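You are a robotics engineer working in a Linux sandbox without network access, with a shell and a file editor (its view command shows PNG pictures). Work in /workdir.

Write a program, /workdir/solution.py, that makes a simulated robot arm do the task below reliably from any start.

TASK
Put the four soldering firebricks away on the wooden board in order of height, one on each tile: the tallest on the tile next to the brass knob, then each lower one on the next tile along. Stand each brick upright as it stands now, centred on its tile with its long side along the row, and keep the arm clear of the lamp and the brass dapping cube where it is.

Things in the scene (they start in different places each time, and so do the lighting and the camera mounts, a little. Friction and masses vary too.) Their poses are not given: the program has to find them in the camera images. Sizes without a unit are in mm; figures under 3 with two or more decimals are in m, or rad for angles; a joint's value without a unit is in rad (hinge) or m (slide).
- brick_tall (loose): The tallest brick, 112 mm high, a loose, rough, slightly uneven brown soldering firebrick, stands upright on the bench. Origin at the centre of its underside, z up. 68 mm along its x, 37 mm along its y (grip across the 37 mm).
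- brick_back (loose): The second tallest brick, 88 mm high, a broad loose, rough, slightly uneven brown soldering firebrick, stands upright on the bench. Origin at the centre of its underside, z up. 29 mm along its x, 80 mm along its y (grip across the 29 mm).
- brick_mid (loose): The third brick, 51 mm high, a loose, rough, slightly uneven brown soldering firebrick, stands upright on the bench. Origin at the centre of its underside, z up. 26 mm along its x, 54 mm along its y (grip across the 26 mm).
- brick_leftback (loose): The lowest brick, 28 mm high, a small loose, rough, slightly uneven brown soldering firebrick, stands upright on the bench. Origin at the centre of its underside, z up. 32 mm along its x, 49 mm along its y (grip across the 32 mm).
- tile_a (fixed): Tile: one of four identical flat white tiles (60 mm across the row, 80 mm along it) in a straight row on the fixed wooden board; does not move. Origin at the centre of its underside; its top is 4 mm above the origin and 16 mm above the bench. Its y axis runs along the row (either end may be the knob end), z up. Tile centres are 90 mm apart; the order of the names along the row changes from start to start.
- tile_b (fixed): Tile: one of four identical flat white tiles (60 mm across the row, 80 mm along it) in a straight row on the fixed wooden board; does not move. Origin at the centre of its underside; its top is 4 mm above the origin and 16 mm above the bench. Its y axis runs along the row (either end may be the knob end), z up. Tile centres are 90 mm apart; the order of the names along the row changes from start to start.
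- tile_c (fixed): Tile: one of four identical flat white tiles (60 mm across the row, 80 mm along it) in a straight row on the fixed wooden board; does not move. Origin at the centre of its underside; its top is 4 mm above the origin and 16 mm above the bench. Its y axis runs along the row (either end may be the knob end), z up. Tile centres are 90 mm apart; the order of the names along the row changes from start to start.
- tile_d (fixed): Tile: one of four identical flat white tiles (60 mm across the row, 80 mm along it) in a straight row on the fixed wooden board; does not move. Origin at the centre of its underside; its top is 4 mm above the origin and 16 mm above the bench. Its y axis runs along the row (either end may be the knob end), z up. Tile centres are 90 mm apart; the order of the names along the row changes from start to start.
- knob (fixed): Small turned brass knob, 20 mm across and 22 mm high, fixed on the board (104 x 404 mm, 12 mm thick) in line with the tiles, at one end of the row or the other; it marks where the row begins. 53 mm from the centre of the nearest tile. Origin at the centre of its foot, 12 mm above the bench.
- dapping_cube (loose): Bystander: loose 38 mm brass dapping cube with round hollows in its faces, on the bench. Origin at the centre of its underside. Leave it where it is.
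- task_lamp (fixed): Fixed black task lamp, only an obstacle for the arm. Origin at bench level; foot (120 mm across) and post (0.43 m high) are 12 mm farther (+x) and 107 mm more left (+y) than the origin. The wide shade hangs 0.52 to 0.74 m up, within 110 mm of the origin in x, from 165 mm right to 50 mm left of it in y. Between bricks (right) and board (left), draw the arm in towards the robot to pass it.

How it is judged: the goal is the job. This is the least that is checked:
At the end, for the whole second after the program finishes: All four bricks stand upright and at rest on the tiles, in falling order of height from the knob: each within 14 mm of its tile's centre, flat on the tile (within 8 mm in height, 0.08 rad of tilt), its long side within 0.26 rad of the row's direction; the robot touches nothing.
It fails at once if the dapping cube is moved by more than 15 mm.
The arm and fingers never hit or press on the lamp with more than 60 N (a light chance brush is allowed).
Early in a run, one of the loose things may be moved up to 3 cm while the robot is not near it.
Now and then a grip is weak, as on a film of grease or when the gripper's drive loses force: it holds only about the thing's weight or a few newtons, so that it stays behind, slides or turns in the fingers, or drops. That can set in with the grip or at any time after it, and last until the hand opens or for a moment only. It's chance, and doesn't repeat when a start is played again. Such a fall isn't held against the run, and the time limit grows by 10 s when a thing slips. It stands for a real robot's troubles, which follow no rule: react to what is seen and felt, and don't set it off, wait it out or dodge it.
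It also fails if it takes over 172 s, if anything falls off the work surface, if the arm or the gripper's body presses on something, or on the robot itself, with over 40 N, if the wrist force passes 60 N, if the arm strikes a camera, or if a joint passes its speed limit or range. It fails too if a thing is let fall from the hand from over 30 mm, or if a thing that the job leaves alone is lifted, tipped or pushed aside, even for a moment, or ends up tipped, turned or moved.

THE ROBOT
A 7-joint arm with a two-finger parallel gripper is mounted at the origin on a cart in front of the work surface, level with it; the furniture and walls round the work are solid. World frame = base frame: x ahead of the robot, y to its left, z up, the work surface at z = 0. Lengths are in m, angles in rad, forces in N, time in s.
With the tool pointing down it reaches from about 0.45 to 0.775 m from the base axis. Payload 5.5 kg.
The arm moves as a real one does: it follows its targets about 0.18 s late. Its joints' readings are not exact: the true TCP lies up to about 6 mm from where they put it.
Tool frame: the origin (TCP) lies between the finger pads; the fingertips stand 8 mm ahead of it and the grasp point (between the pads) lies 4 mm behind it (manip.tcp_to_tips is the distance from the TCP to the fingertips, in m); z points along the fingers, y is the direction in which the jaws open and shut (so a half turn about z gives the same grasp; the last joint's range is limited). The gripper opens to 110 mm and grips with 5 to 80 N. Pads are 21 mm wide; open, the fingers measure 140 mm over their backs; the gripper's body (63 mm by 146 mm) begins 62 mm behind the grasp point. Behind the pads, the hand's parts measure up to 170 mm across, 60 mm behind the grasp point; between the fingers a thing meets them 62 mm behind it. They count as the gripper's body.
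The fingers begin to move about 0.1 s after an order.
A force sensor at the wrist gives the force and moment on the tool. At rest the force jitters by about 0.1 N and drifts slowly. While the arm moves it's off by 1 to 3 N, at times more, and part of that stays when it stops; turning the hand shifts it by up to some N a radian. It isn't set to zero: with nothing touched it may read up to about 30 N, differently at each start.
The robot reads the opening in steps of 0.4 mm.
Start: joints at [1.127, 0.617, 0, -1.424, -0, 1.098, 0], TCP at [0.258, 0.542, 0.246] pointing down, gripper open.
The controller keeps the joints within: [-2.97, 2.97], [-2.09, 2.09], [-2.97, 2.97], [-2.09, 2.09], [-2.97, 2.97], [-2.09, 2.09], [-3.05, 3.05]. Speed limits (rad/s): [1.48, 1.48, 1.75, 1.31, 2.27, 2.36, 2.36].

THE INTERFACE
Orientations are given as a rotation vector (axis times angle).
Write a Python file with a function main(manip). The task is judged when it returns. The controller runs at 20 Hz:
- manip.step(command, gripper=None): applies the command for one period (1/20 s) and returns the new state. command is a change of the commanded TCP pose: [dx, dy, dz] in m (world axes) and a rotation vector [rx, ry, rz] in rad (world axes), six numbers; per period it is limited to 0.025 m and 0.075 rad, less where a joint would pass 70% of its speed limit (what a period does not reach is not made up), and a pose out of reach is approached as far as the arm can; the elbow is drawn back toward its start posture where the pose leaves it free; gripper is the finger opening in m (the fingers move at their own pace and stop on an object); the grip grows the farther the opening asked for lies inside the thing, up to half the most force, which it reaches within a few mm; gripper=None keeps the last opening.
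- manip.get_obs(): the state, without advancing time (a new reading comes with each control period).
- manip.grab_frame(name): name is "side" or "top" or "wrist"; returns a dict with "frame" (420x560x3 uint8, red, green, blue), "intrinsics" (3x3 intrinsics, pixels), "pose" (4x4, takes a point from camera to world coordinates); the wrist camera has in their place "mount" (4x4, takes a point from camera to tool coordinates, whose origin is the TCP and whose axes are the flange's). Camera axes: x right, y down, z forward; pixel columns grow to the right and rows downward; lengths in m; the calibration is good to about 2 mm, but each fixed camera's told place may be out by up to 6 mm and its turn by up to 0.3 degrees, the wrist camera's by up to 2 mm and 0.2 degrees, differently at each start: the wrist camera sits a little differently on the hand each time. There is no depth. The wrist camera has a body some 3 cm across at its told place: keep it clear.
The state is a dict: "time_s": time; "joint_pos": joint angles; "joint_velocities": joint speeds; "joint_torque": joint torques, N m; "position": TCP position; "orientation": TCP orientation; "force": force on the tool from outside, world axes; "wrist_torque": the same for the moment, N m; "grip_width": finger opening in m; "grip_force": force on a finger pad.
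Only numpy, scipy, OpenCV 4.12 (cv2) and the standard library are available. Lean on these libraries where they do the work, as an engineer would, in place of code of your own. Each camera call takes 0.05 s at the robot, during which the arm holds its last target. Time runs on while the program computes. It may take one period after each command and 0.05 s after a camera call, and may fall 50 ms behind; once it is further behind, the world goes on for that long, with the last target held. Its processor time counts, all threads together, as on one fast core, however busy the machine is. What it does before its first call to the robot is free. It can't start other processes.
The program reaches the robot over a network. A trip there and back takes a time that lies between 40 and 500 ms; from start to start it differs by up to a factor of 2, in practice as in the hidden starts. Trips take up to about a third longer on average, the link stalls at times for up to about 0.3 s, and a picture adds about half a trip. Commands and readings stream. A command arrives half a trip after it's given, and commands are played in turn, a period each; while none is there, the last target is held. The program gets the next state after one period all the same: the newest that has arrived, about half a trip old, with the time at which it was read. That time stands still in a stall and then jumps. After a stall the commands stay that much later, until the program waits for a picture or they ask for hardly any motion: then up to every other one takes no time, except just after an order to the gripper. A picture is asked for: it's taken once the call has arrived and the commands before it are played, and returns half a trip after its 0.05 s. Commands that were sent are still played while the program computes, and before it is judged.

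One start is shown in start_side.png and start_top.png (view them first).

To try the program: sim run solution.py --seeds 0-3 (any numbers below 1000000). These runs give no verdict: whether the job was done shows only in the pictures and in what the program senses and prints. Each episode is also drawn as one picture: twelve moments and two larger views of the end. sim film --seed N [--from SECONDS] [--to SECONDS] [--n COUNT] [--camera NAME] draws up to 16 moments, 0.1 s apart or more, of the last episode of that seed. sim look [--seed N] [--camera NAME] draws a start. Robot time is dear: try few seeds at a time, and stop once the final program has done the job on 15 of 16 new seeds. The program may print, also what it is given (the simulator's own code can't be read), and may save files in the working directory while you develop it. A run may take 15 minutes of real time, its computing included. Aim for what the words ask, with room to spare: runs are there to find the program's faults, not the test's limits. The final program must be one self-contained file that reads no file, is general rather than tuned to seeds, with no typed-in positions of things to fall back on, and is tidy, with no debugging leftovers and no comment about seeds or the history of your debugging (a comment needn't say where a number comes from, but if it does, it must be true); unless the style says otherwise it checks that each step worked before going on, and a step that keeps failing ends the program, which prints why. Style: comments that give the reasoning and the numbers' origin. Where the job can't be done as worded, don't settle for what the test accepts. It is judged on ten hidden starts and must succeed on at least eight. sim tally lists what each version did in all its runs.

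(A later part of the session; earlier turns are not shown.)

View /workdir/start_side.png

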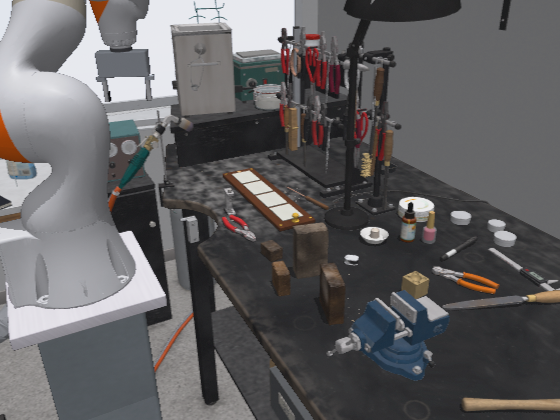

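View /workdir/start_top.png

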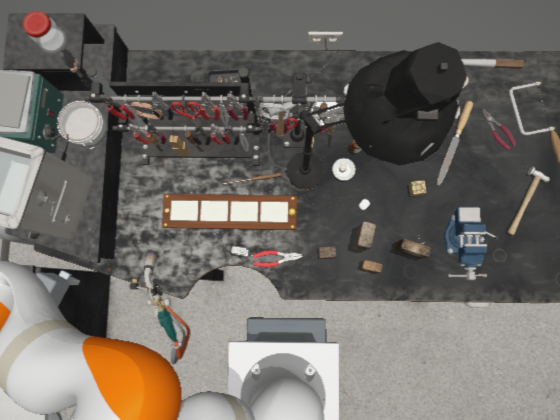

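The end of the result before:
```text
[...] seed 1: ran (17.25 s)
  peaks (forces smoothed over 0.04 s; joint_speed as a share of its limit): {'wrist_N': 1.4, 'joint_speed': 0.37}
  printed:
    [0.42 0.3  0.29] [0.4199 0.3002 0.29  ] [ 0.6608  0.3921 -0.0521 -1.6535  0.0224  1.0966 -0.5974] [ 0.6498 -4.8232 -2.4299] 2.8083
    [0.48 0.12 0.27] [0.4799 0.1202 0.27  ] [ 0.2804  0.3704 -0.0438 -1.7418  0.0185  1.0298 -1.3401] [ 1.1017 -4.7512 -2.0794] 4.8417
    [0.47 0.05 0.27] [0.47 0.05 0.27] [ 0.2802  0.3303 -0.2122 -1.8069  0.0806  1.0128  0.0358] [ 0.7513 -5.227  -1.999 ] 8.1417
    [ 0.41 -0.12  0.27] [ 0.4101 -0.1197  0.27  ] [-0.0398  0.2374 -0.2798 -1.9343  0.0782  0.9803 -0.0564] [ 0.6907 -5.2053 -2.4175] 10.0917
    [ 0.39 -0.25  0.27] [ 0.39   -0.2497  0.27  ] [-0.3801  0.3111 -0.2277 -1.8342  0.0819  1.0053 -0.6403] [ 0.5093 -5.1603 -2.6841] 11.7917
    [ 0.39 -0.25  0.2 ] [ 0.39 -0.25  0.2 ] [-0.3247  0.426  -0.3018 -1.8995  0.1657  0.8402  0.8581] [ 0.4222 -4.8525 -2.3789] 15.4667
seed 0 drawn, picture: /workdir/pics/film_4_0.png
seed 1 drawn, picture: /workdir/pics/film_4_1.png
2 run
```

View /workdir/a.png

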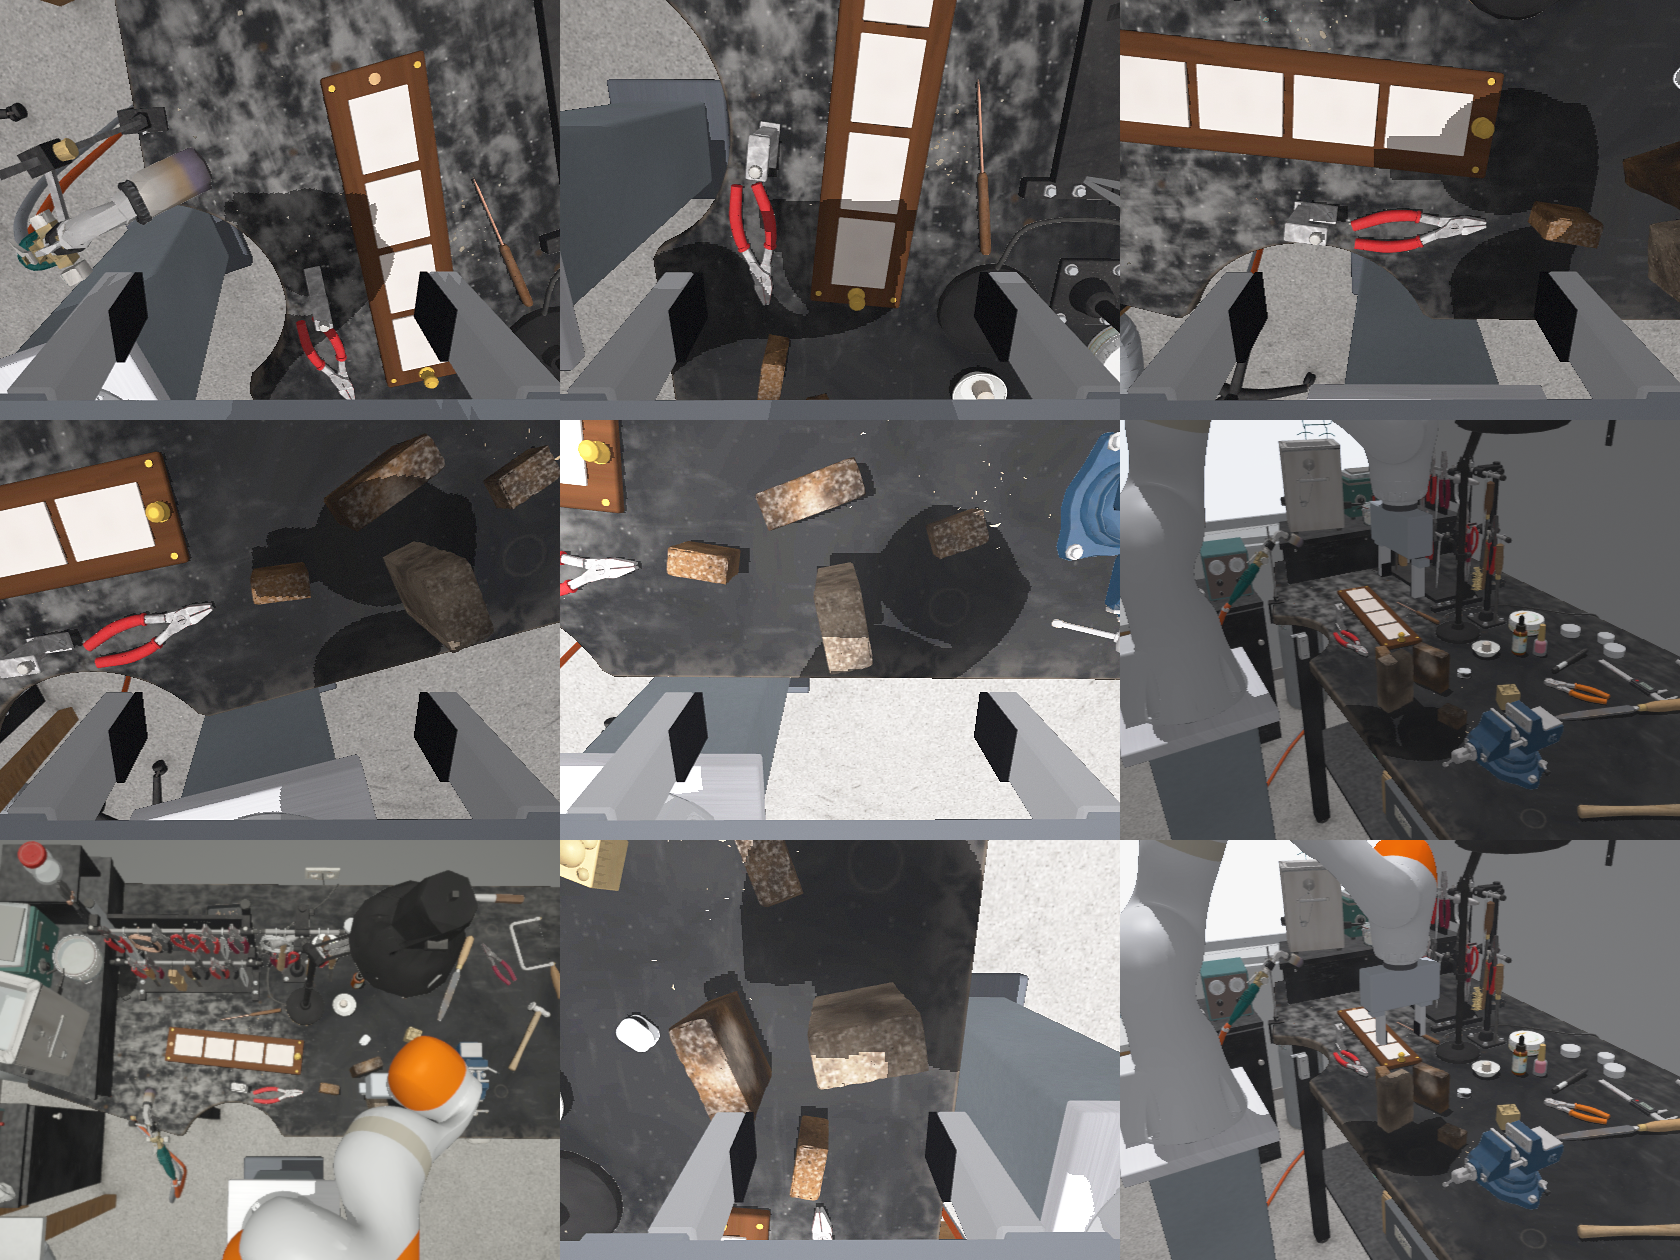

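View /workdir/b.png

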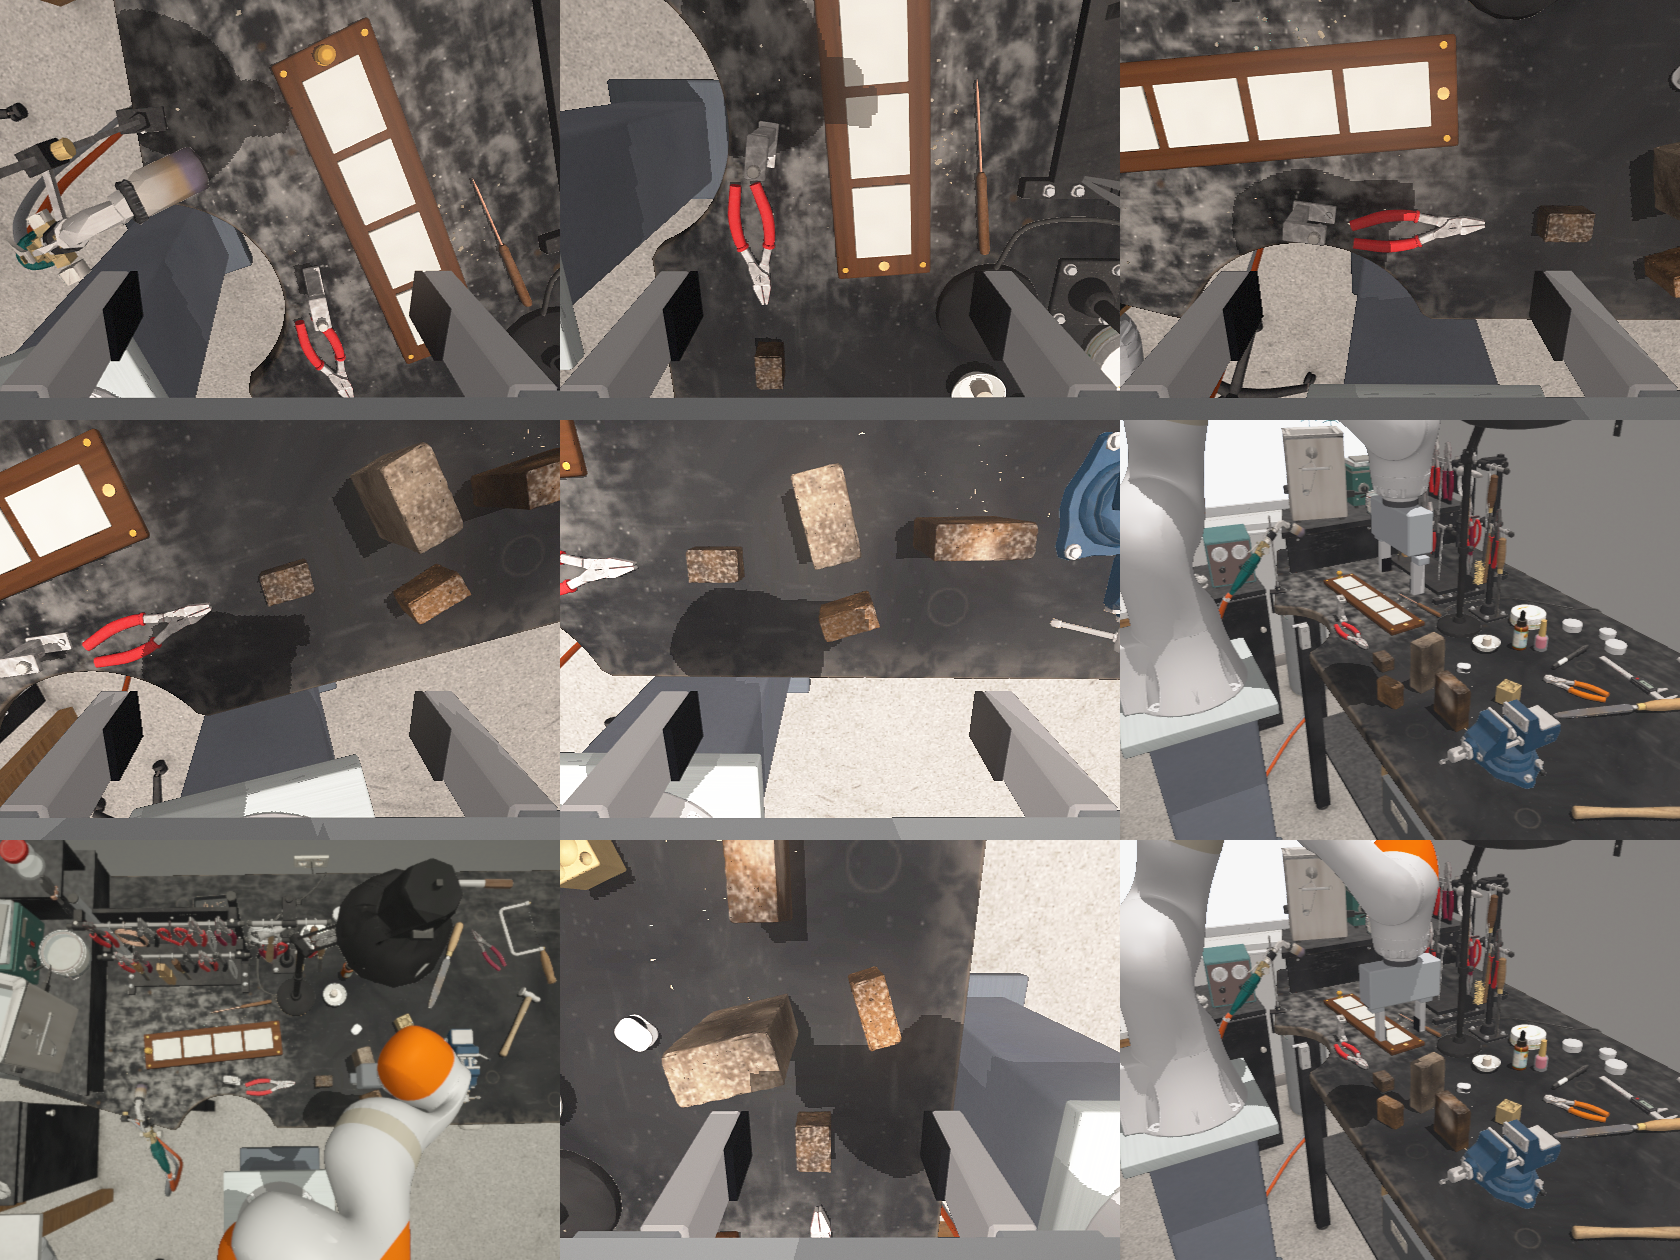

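```bash
cd /workdir; cat > t1.py <<'E'
import pickle,cv2,numpy as np
from scipy.spatial.transform import Rotation as Ro
rows=[]
for k in (2,3):
  l,P=pickle.load(open(f'd/sv_{k}.pkl','rb'))
  for idx in ((0,1,3),(5,6,9)):
    r=[]
    for i in idx:
      f=cv2.GaussianBlur(P[i][1]['frame'].astype('f4'),(0,0),.7)
      c=np.log((f[...,0]+4)/(f[...,2]+4))
      r.append(cv2.applyColorMap(np.clip((c+.1)/.9*255,0,255).astype('u1'),cv2.COLORMAP_TURBO))
    rows.append(np.hstack(r))
cv2.imwrite('a.png',np.vstack(rows))
l,P=pickle.load(open('d/sv_2.pkl','rb'))
def pose(p):
    n,f,o=p
    if n!='wrist':return f['pose']
    T=np.eye(4);T[:3,:3]=Ro.from_rotvec(o['orientation']).as_matrix();T[:3,3]=o['position'];return T@f['mount']
def tri(*obs):
    A=0;b=0
    for i,u,v in obs:
        T=pose(P[i]);d=T[:3,:3]@np.linalg.solve(P[i][1]['intrinsics'],[u,v,1]);d/=np.linalg.norm(d);M=np.eye(3)-np.outer(d,d);A=A+M;b=b+M@T[:3,3]
    return np.linalg.solve(A,b).round(3)
print('torch tip',tri((1,180,122),(2,200,170)))
print('clamp',tri((2,312,270),(3,768-560,124)), tri((3,768-560,124),(4,1292-1120,205)), tri((3,762-560,172),(4,1316-1120,238)))
print('plier tip',tri((4,1485-1120,228),(5,212,606-420)))
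print('vice bar',tri((6,1055-560,623-420),(1,110.5*3,353)))
print('vice jaw',tri((0,460,221),(1,372,290)),tri((0,458,205),(1,390,284)))
print('brick top',tri((5,283,586-420),(6,696-560,565-420)))
cv2.imwrite('b.png',cv2.resize(P[1][1]['frame'][150:260,190:300,::-1],None,fx=8,fy=8,interpolation=cv2.INTER_CUBIC))
E
python3 t1.py
```

View /workdir/a.png

```text
torch tip [0.386 0.343 0.185]
clamp [0.412 0.156 0.009] [0.417 0.158 0.008] [0.415 0.123 0.076]
plier tip [ 0.4   -0.048  0.012]
vice bar [ 0.345 -0.492  0.001]
vice jaw [ 0.468 -0.478  0.086] [ 0.513 -0.475  0.083]
brick top [ 0.415 -0.128  0.064]
```

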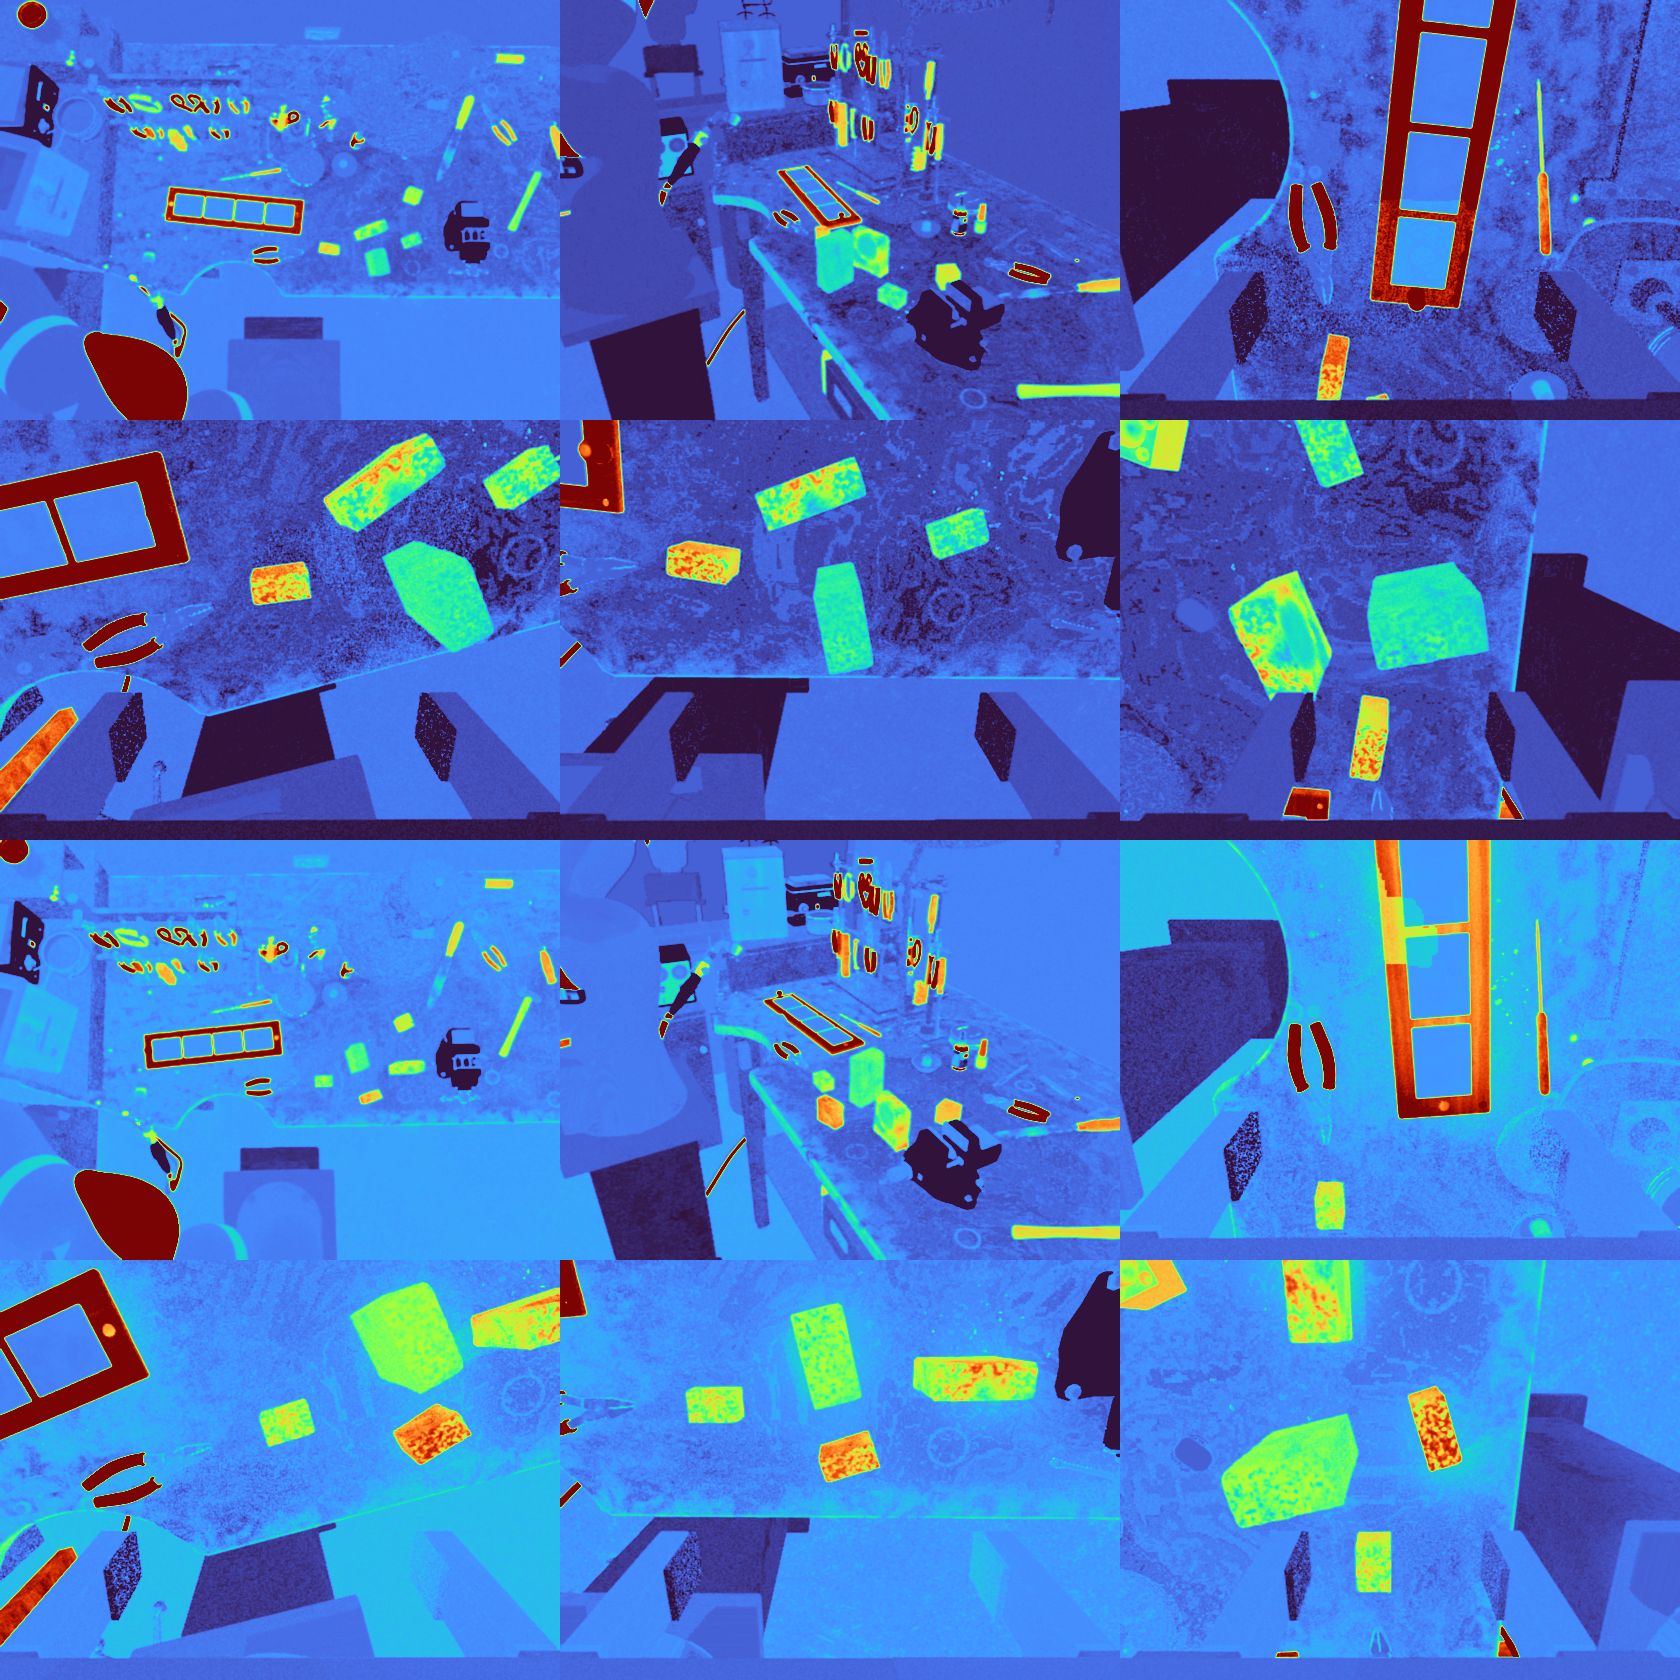

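```bash
cd /workdir; mkdir -p src; cat > src/1_head.py <<'E'
"""Stand four firebricks on the tiles of a board, tallest next to the knob.

Seeing: the top camera finds the board, the lamp and the brown things roughly;
the wrist camera then fits boxes of the known sizes to their outlines. It rides
on the hand, so most of the arm's own position error drops out.

Moving: bricks are gripped deep and carried low round the obstacles, so that one
that slips has only a short way to fall. Where it can be done the far tile is
filled first, so that no brick has to pass over another.

Checking: every grip, lift, carry and set-down is checked by touch and by sight.
After a failed step the brick is looked for again and the step is repeated.

Lengths are in m, angles in rad, forces in N. Sizes are those of the task
description unless a comment says otherwise.
"""
import itertools
from dataclasses import dataclass, field

import cv2
import numpy as np
from scipy import ndimage
from scipy.optimize import differential_evolution, linear_sum_assignment
from scipy.spatial.transform import Rotation

cv2.setNumThreads(1)    # processor time is counted over all threads

# Length, thickness and height, tallest first. A brick's own axes run in that order.
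BRICKS = {"tall": (0.068, 0.037, 0.112), "second": (0.080, 0.029, 0.088),
          "third": (0.054, 0.026, 0.051), "lowest": (0.049, 0.032, 0.028)}
CUBE = (0.038, 0.038, 0.038)
BOARD = (0.404, 0.104, 0.012)
TILE = (0.080, 0.060, 0.004)
TILE_TOP = 0.016
TILE_OFFSETS = (-0.135, -0.045, 0.045, 0.135)   # 90 mm apart, from the board's centre
KNOB = (0.020, 0.020, 0.022)
KNOB_OFFSET = 0.135 + 0.053
SHADE_RADIUS, SHADE_BOTTOM = 0.11, 0.52
# The shade spans 165 mm right to 50 mm left of the lamp's origin, so its centre is
# 57 mm right of it; the post is 12 mm beyond the origin and 107 mm left of it.
SHADE_TO_POST = np.array([0.012, 0.164])

TIPS = 0.008            # fingertips ahead of the TCP
PALM = 0.066            # gripper's body behind the TCP (62 mm + 4 mm to the grasp point)
MAX_OPENING = 0.110
PERIOD = 0.05
UP = np.array([0.0, 0.0, 1.0])


class Failure(Exception):
    """A step that cannot be done or keeps failing; ends the program."""


# ---------------------------------------------------------------- geometry

def pose(position, rotation=np.eye(3)):
    matrix = np.eye(4)
    matrix[:3, :3], matrix[:3, 3] = rotation, position
    return matrix


def turn(rotvec):
    return Rotation.from_rotvec(rotvec).as_matrix()


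def apply(matrix, points):
    return np.asarray(points) @ matrix[:3, :3].T + matrix[:3, 3]


def heading(vector):
    return np.arctan2(vector[1], vector[0])


def wrap(angle, period=2 * np.pi):
    return (angle + period / 2) % period - period / 2


def pointing_down(yaw):
    """Tool orientation with the fingers down and the camera (tool -x) towards `yaw`."""
    return turn(yaw * UP) @ np.diag([-1.0, 1.0, -1.0])


def tool_yaw(rotation):
    """The inverse of pointing_down, from the jaw axis, which stays level when the hand tips."""
    return wrap(heading(rotation[:, 1]) - np.pi / 2)


CORNERS = np.array(list(itertools.product((-0.5, 0.5), repeat=3)))
EDGES = np.array([(i, j) for i in range(8) for j in range(i) if (i ^ j) in (1, 2, 4)])


@dataclass(eq=False)
class Box:
    size: np.ndarray
    pose: np.ndarray        # of its centre

    @classmethod
    def standing(cls, size, xy, yaw=0.0, floor=0.0):
        return cls(np.array(size), pose([*xy[:2], floor + size[2] / 2], turn(yaw * UP)))

    @property
    def centre(self):
        return self.pose[:3, 3]

    @property
    def axes(self):
        return self.pose[:3, :3]

    def corners(self, grow=0.0):
        return apply(self.pose, CORNERS * (self.size + 2 * grow))

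    def at(self, new_pose):
        return Box(self.size, new_pose)

    def top(self):
        return self.corners()[:, 2].max()

    def bottom(self):
        return self.corners()[:, 2].min()


def block(x, y, z):
    """An axis-aligned box from its three (low, high) ranges."""
    ranges = np.array([x, y, z], float)
    return Box(np.ptp(ranges, axis=1), pose(ranges.mean(axis=1)))


def finger_boxes(opening):
    """In the tool frame. 15 mm thick (140 mm over the backs at 110 mm open)."""
    return [block((-0.012, 0.012), (side * opening / 2, side * (opening / 2 + 0.015)), (-PALM, TIPS))
            for side in (-1, 1)]


def body_box(opening):
    """In the tool frame: 63 by 146 mm, or 170 mm across at full opening."""
    half = max(0.073, opening / 2 + 0.030)
    return block((-0.032, 0.032), (-half, half), (-0.15, 0.002 - PALM))


class Board:
    """The board's pose, with x along the row and away from the knob."""

    def __init__(self, board_pose):
        self.slab = Box(np.array(BOARD), board_pose)
        self.tiles = [self.part(TILE, offset) for offset in TILE_OFFSETS]
        self.knob = self.part(KNOB, -KNOB_OFFSET)
        self.yaw = heading(board_pose[:, 0])

    def part(self, size, offset):
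        return Box(np.array(size), self.slab.pose @ pose([offset, 0, (BOARD[2] + size[2]) / 2]))

    def reversed(self):
        return Board(self.slab.pose @ pose([0, 0, 0], turn(np.pi * UP)))


E
cat > src/2_see.py <<'E'
# ---------------------------------------------------------------- seeing

class View:
    """One picture, where it was taken from, and its colour cues.

    Ratios of the colour channels hardly change in shadow or with exposure. In sample
    pictures ln(red/blue) lay 0.25 to 0.8 above the grey bench's on the bricks and
    about 0.9 above it on the wood.
    """

    def __init__(self, shot, tool=None, opening=0.0):
        self.intrinsics = np.asarray(shot["intrinsics"])
        self.tool, self.opening = tool, opening
        self.pose = np.asarray(shot["pose"]) if tool is None else tool @ shot["mount"]
        rgb = cv2.GaussianBlur(shot["frame"].astype(np.float32), (0, 0), 0.6)
        self.grey = rgb.mean(axis=2)
        red, green, blue = cv2.split(np.log(rgb + 4))    # the 4 tames noise in the dark
        warm, ruddy = red - blue, red - green
        neutral = np.abs(warm - 0.05) < 0.2             # these give the light's own tint
        self.warm = warm - np.median(warm[neutral])
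        self.ruddy = ruddy - np.median(ruddy[neutral])

    def project(self, points):
        local = (points - self.pose[:3, 3]) @ self.pose[:3, :3]
        local[..., 2] = np.maximum(local[..., 2], 0.01)
        return (local @ self.intrinsics.T)[..., :2] / local[..., 2:]

    def mask(self, boxes, grow=0.0):
        out = np.zeros(self.grey.shape, np.uint8)
        for box in boxes:
            outline = cv2.convexHull(np.round(self.project(box.corners(grow))).astype(np.int32))
            cv2.fillConvexPoly(out, outline, 1)
        return out > 0

    def hand_mask(self, fingers=True):
        if self.tool is None:
            return self.mask([])
        parts = [body_box(self.opening)] + (finger_boxes(self.opening) if fingers else [])
        return self.mask([part.at(self.tool @ part.pose) for part in parts], 0.003)

    def sample(self, image, points):
        """`image` at a two-dimensional array of world points; NaN outside the picture."""
        pixels = self.project(points).astype(np.float32)
        return cv2.remap(image.astype(np.float32), pixels, None, cv2.INTER_LINEAR, borderValue=np.nan)

    def brown(self):
        """+1 on warm-coloured things, -1 on grey or white ones and on pure red ones."""
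        cue = np.clip((self.warm - 0.17) / 0.07, -1, 1)
        cue[self.ruddy > 0.8] = -1
        return cue

    def brass(self):
        """Brass is yellow: much less blue than red, but nearly as much green."""
        return (self.warm > 0.3) & (self.ruddy < 0.36 * self.warm)

    def brick_cue(self, board, others, held=False):
        """Evidence per pixel for (+) or against (-) one brick; 0 where it cannot be told."""
        cue = self.brown()
        hidden = self.mask(others, 0.003)
        wood = self.mask([board.slab], 0.004) & ~self.mask(
            [Box(tile.size - [0.004, 0.004, 0], tile.pose) for tile in board.tiles])
        known = wood & (cue > 0) & ~hidden
        if known.any():
            # In front of the wood only a colour unlike the wood's speaks for a brick.
            as_wood = self.ruddy > 0.7 * np.percentile(self.ruddy[known], 70)
            cue[known & as_wood] = -0.1
            cue[known & ~as_wood] *= 0.3
        cue[hidden & (cue > 0)] = 0
        # A held brick is in front of the fingers, not behind them.
        cue[self.hand_mask(fingers=not held)] = 0
        return Evidence(self, cue)


class Evidence:
    """Sums a cue over the outlines of many boxes at once, row by row."""
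    ROWS = (np.arange(40) + 0.5) / 40

    def __init__(self, view, cue):
        self.view, self.cue = view, cue
        padded = np.pad(cue.astype(np.float32), ((1, 1), (1, 0)))
        self.sums = np.cumsum(padded, axis=1)

    def total(self, corners):
        pixels = self.view.project(corners).astype(np.float32)
        first, last = pixels[..., 1].min(axis=1), pixels[..., 1].max(axis=1)
        rows = (first[:, None] + (last - first)[:, None] * self.ROWS).astype(np.float32)
        start, span = pixels[:, EDGES[:, 0]], pixels[:, EDGES[:, 1]] - pixels[:, EDGES[:, 0]]
        along = (rows[..., None] - start[:, None, :, 1]) / (span[:, None, :, 1] + 1e-6)
        columns = start[:, None, :, 0] + along * span[:, None, :, 0]
        crossed = (along >= 0) & (along <= 1)
        left, right = (cv2.remap(self.sums, edge + 0.5, rows + 1, cv2.INTER_LINEAR,
                                 borderMode=cv2.BORDER_REPLICATE)
                       for edge in (np.where(crossed, columns, 2e3).min(axis=2),
                                    np.where(crossed, columns, -2e3).max(axis=2)))
        return (right - left).mean(axis=1) * (last - first)


def fit(evidence, frame, parts, ranges, stiffness=np.zeros(6), rounds=35):
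    """Move `frame` so that the outlines of its `parts` take in the most evidence.

    `ranges` bounds three shifts and three turns along the frame's own axes (0 = fixed).
    `stiffness` is the price, in pixels, of using the whole of each range.
    Returns the rigid motion (world frame) and its score.
    """
    ranges = np.asarray(ranges, float)
    free = ranges > 0
    corners = apply(np.linalg.inv(frame), np.vstack([part.corners() for part in parts]))

    def steps(shares):
        full = np.zeros((shares.shape[1], 6))
        full[:, free] = shares.T
        return full * ranges

    def cost(shares):
        step = steps(shares)
        moved = apply(frame, corners @ turn(step[:, 3:]).transpose(0, 2, 1) + step[:, None, :3])
        gain = sum(e.total(moved.reshape(-1, 8, 3)).reshape(len(step), -1).sum(axis=1) for e in evidence)
        return np.asarray(stiffness)[free] @ shares ** 2 - gain

    best = differential_evolution(cost, [(-1, 1)] * free.sum(), x0=np.zeros(free.sum()), popsize=12,
                                  maxiter=rounds, tol=1e-4, mutation=(0.4, 0.8), recombination=0.9,
                                  polish=False, vectorized=True, updating="deferred", rng=0)
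    step = steps(best.x[:, None])[0]
    return frame @ pose(step[:3], turn(step[3:])) @ np.linalg.inv(frame), -best.fun


def fit_box(evidence, box, ranges, stiffness=np.zeros(6), rounds=35, axes=np.eye(3)):
    motion, score = fit(evidence, pose(box.centre, axes), [box], ranges, stiffness, rounds)
    return box.at(motion @ box.pose), score


def agreement(evidence, box):
    """Overlap (0 to 1) of the box's outline with the brick-coloured patch at that place."""
    common = either = 0.0
    for e in evidence:
        inside, near = e.view.mask([box]), e.view.mask([box], 0.008)
        common += np.maximum(e.cue[inside], 0).sum()
        either += np.maximum(e.cue[near], 0).sum() - np.minimum(e.cue[inside], 0).sum()
    return common / (either + 50)       # the 50 pixels keep a mere speck from counting


class Grid:
    """A map of the bench in front of the robot, from its base out past its reach."""
    CELL, LOW, SHAPE = 0.003, np.array([0.15, -0.72]), (250, 450)

    @classmethod
    def points(cls, height):
        cells = np.stack(np.indices(cls.SHAPE), axis=-1)
        return np.dstack([cls.LOW + cls.CELL * cells, np.full(cls.SHAPE, height)])

    @classmethod
    def place(cls, column_row):
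        return cls.LOW + cls.CELL * np.asarray(column_row)[::-1]

    @classmethod
    def mask(cls, box, grow=0.0):
        cells = np.round((box.corners(grow)[:, :2] - cls.LOW) / cls.CELL).astype(np.int32)
        out = np.zeros(cls.SHAPE, np.uint8)
        return cv2.fillConvexPoly(out, cv2.convexHull(cells[:, ::-1].copy()), 1) > 0

    @classmethod
    def disc(cls, radius):
        return cv2.getStructuringElement(cv2.MORPH_ELLIPSE, (2 * round(radius / cls.CELL) + 1,) * 2)

    @classmethod
    def read(cls, image, points):
        cells = np.rint((points[..., :2] - cls.LOW) / cls.CELL).astype(np.intp)
        return image[cells[..., 0].clip(0, cls.SHAPE[0] - 1), cells[..., 1].clip(0, cls.SHAPE[1] - 1)]

    @classmethod
    def patches(cls, mask):
        """Centre, length, width and heading of each connected patch."""
        contours, _ = cv2.findContours(mask.astype(np.uint8), cv2.RETR_EXTERNAL, cv2.CHAIN_APPROX_SIMPLE)
        for contour in contours:
            corners = np.array([cls.place(c) for c in cv2.boxPoints(cv2.minAreaRect(contour))])
            short, long = sorted(np.diff(corners[:3], axis=0), key=np.linalg.norm)
            yield corners.mean(axis=0), np.linalg.norm(long), np.linalg.norm(short), heading(long)


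def find_board(top):
    """The board is the one wood-coloured frame of its size. Its knob end is settled later."""
    wood = top.sample(top.warm, Grid.points(BOARD[2])) > 0.4
    patches = list(Grid.patches(wood))
    errors = [abs(length - BOARD[0]) + abs(width - BOARD[1]) for _, length, width, _ in patches]
    if not errors or min(errors) > 0.06:
        raise Failure("the top camera does not show the board")
    centre, _, _, yaw = patches[np.argmin(errors)]
    return Board(Box.standing(BOARD, centre, yaw).pose)


def refine_board(view, board, bricks, reach):
    """Fit the four white tiles within their wooden surround, `reach` either way."""
    cue = np.clip((0.33 - view.warm) / 0.15, -1, 1)
    cue[view.hand_mask() | view.mask(bricks, 0.004) | ~view.mask([board.slab], reach)] = 0
    cue[(cue > 0) & (view.grey < 0.3 * np.percentile(view.grey, 99))] = 0     # bench, not tile
    evidence = Evidence(view, cue)
    motion, _ = fit([evidence], board.slab.pose, board.tiles, [reach, reach, 0.01, 0, 0, 0.04],
                    [20, 20, 20, 0, 0, 20], rounds=45)
    found = Board(motion @ board.slab.pose)
    seen = cue[view.mask(found.tiles)]
    return found if seen.sum() > 0.8 * np.abs(seen).sum() + 500 else None


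def orient_board(views, board):
    """Turn the board's axis away from the knob. The other end has only a small flat stud."""
    ends = [board, board.reversed()]
    areas = [sum((view.brass() & view.mask([end.knob], 0.004)).sum() for view in views) for end in ends]
    if max(areas) < 1.3 * min(areas) + 20:
        raise Failure("cannot tell at which end of the board the knob is")
    return ends[np.argmax(areas)]


def find_shade(top):
    """Centre of the lamp's shade: a black disc with lighter bench before its near rim."""
    grey = np.log(np.nan_to_num(top.sample(top.grey, Grid.points(SHADE_BOTTOM)), nan=128.0) + 4)
    offsets = (np.indices((101, 101)) - 50) * Grid.CELL
    radius = np.hypot(*offsets)
    disc = radius < SHADE_RADIUS - 0.005
    rim = (np.abs(radius - SHADE_RADIUS - 0.01) < 0.01) & (offsets[0] < 0)
    bench = np.nanmedian(top.sample(top.grey, Grid.points(0.0)))
    contrast = cv2.filter2D(np.minimum(grey, np.log(bench + 4)), -1, rim / rim.sum() - disc / disc.sum())
    _, best, _, cell = cv2.minMaxLoc(contrast)
    if best < 0.2:
        raise Failure("the top camera does not show the lamp")
    return Grid.place(cell)


def find_patches(top, board):
    """Centres of the brown or brass things of about a brick's size within the arm's reach."""
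    brown = (top.sample(top.brown(), Grid.points(0.04)) > 0) & ~Grid.mask(board.slab, 0.015)
    brown = cv2.morphologyEx(brown.astype(np.uint8), cv2.MORPH_OPEN, Grid.disc(0.009))
    return [centre for centre, length, width, _ in Grid.patches(brown)
            if 0.03 < length < 0.13 and width > 0.018 and 0.35 < np.linalg.norm(centre) < 0.775]


def identify(views, board, patches):
    """Try every brick on every patch and take the pairing that explains the pictures best."""
    evidence = [view.brick_cue(board, []) for view in views]
    trials = [[fit_box(evidence, Box.standing(size, centre), [0.045, 0.045, 0, 0, 0, 1.7], rounds=20)
               for centre in patches] for size in BRICKS.values()]
    rows, columns = linear_sum_assignment([[-score for _, score in row] for row in trials])
    return [trials[row][column][0] for row, column in zip(rows, columns)]


E
cat > t2.py <<'E'
exec(open('src/1_head.py').read()+open('src/2_see.py').read())
import pickle,time
np.set_printoptions(precision=4,suppress=True)
def mk(p):
    n,f,o=p
    return View(f,pose(o['position'],turn(o['orientation'])),o['grip_width']) if n=='wrist' else View(f)
def draw(v,f,boxes):
    im=f['frame'][...,::-1].copy()
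    for b in boxes:
        p=v.project(b.corners())
        cv2.polylines(im,[cv2.convexHull((p*16).astype('i4'))],True,(0,255,0),1,cv2.LINE_AA,4)
    return im
rows=[]
for k in (2,3):
    l,P=pickle.load(open(f'd/sv_{k}.pkl','rb'));V=[mk(p) for p in P]
    t=time.process_time()
    b=find_board(V[0]);print(b.slab.centre,b.yaw,'shade',find_shade(V[0]));pa=find_patches(V[0],b);print(pa)
    for c in pa:
        m=V[0].mask([Box.standing((.02,.02,.04),c)]);print(c,V[0].brass()[m].mean(),np.median(V[0].warm[m]),np.median(V[0].ruddy[m]))
    print(time.process_time()-t)
    for i in (2,3,4):
        r=refine_board(V[i],b,[],.02);print(r and (r.slab.centre,r.yaw))
    print(time.process_time()-t)
    b=orient_board([V[0],V[2]],refine_board(V[2],b,[],.02));print(b.knob.centre)
    br=identify([V[5],V[6]],b,pa);print(time.process_time()-t)
    for x in br:
        print(x.centre,heading(x.axes[:,0]))
        for i in (5,6,9):
            e=[V[i].brick_cue(b,[o for o in br if o is not x])]
            y,s=fit_box(e,x,[.03,.03,.008,0,0,.3],[0,0,50,0,0,0]);print('   ',y.centre,heading(y.axes[:,0]),s,agreement(e,y))
    print(time.process_time()-t)
    rows.append(np.hstack([draw(V[i],P[i][1],br+b.tiles+[b.knob]) for i in (2,5,9)]))
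cv2.imwrite('a.png',np.vstack(rows))
E
python3 t2.py
```

View /workdir/a.png

```text
[0.5276 0.1498 0.006 ] 1.4694498633452897 shade [ 0.657 -0.231]
[array([ 0.5691, -0.3723]), array([ 0.4677, -0.2472]), array([ 0.4375, -0.3622]), array([ 0.4129, -0.1278]), array([ 0.3749, -0.2627])]
[ 0.5691 -0.3723] 0.9181818181818182 0.32049918 0.09171462
[ 0.4677 -0.2472] 0.0 0.276546 0.13537073
[ 0.4375 -0.3622] 0.0 0.23070669 0.117846966
[ 0.4129 -0.1278] 0.0 0.41103697 0.18739319
[ 0.3749 -0.2627] 0.0 0.19491291 0.09137821
0.06030767700000017
(array([0.5201, 0.1513, 0.0081]), np.float64(1.4624933836866498))
(array([0.5235, 0.1525, 0.009 ]), np.float64(1.4647095264103662))
(array([0.5248, 0.1533, 0.0094]), np.float64(1.464230263502195))
0.2937864050000001
[ 0.4997 -0.0356  0.0251]
0.9843499440000001
[ 0.3703 -0.2558  0.056 ] 0.1885766759357102
    [ 0.3676 -0.2571  0.051 ] 0.19389882289503516 6376.856176647738 0.9674539
    [ 0.3703 -0.2562  0.0531] 0.18756621992706568 3971.7286169570925 0.95368695
    [ 0.3716 -0.254   0.0528] 0.18901596038767643 7480.555031980431 0.9647681
[ 0.4729 -0.2296  0.044 ] -1.2430125864505908
    [ 0.4717 -0.2294  0.0445] -1.2291174071326831 5105.318310174161 0.9626962
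    [ 0.4737 -0.2302  0.0456] -1.2288149811261402 3744.2351594859038 0.9546963
    [ 0.4755 -0.229   0.0435] -1.2369281000611139 6376.002261950103 0.9616905
[ 0.4118 -0.1245  0.0255] 1.3986446721370533
    [ 0.4103 -0.1245  0.0243] 1.396154541127482 2081.0141734391905 0.9402219
    [ 0.4124 -0.1238  0.0243] 1.4141412452395046 2483.0842182619704 0.9470515
    [ 0.414  -0.1243  0.0285] 1.3949233197209385 1369.7652892220344 0.9475681
[ 0.4369 -0.3674  0.014 ] -1.2326566161060015
    [ 0.4349 -0.3699  0.009 ] -1.2379342977826173 2539.690045816203 0.92140955
    [ 0.4377 -0.3685  0.0108] -1.2162762054343215 1619.2185076422713 0.8966395
    [ 0.4393 -0.3676  0.0116] -1.2241542106180137 2353.6059059590857 0.93723476
1.5829092900000001
[0.5152 0.1945 0.006 ] 1.6588036051973392 shade [ 0.648 -0.225]
[array([ 0.5656, -0.3639]), array([ 0.465 , -0.2243]), array([ 0.435, -0.366]), array([ 0.399 , -0.1245]), array([ 0.3518, -0.2572])]
[ 0.5656 -0.3639] 0.9523809523809523 0.33047962 0.093605995
[ 0.465  -0.2243] 0.0 0.20084286 0.0946157
[ 0.435 -0.366] 0.0 0.28857613 0.13791108
[ 0.399  -0.1245] 0.0 0.23945785 0.1193068
[ 0.3518 -0.2572] 0.0 0.42081547 0.190629
0.08058716599999993
(array([0.5154, 0.19  , 0.0093]), np.float64(1.649647131114869))
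(array([0.5182, 0.1906, 0.0119]), np.float64(1.651274917750825))
(array([0.5216, 0.192 , 0.0096]), np.float64(1.650732567747429))
0.38939423699999987
[0.5006 0.3774 0.0263]
1.199223248
[ 0.4568 -0.2432  0.056 ] 0.23509669571165182
    [ 0.4559 -0.244   0.0532] 0.24187305983730328 7215.596903198967 0.9724772
    [ 0.4581 -0.243   0.0543] 0.23694494854724163 4062.1291872067295 0.95619714
    [ 0.4615 -0.2427  0.0528] 0.24329410724319409 8511.983830989146 0.96483845
[ 0.4375 -0.3683  0.044 ] 1.5928206082112675
    [ 0.4366 -0.3683  0.0444] 1.57978001287444 3826.502705255738 0.9670009
    [ 0.4381 -0.3686  0.0431] 1.5885310073003815 4655.550026847956 0.95099014
    [ 0.44   -0.3694  0.0459] 1.6001742629636093 5038.4345114375465 0.9643177
[ 0.3569 -0.2625  0.0255] -1.2700100638620762
    [ 0.3553 -0.2631  0.0229] -1.2652137628038826 2707.95449070456 0.94586533
    [ 0.3577 -0.2627  0.0248] -1.2560013260941387 2100.1392227716788 0.934917
    [ 0.3604 -0.2638  0.0267] -1.2623165867795958 2796.0625117556656 0.9526968
[ 0.4071 -0.1308  0.014 ] -1.5716785191365577
    [ 0.4056 -0.1307  0.0117] -1.5718446256473093 1515.6373362478041 0.9018361
    [ 0.4071 -0.1298  0.0113] -1.5481197452893936 1723.4793871351856 0.9160043
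    [ 0.4107 -0.1313  0.0151] -1.5908610156178882 1668.863125347102 0.92558867
1.8268671979999995
```

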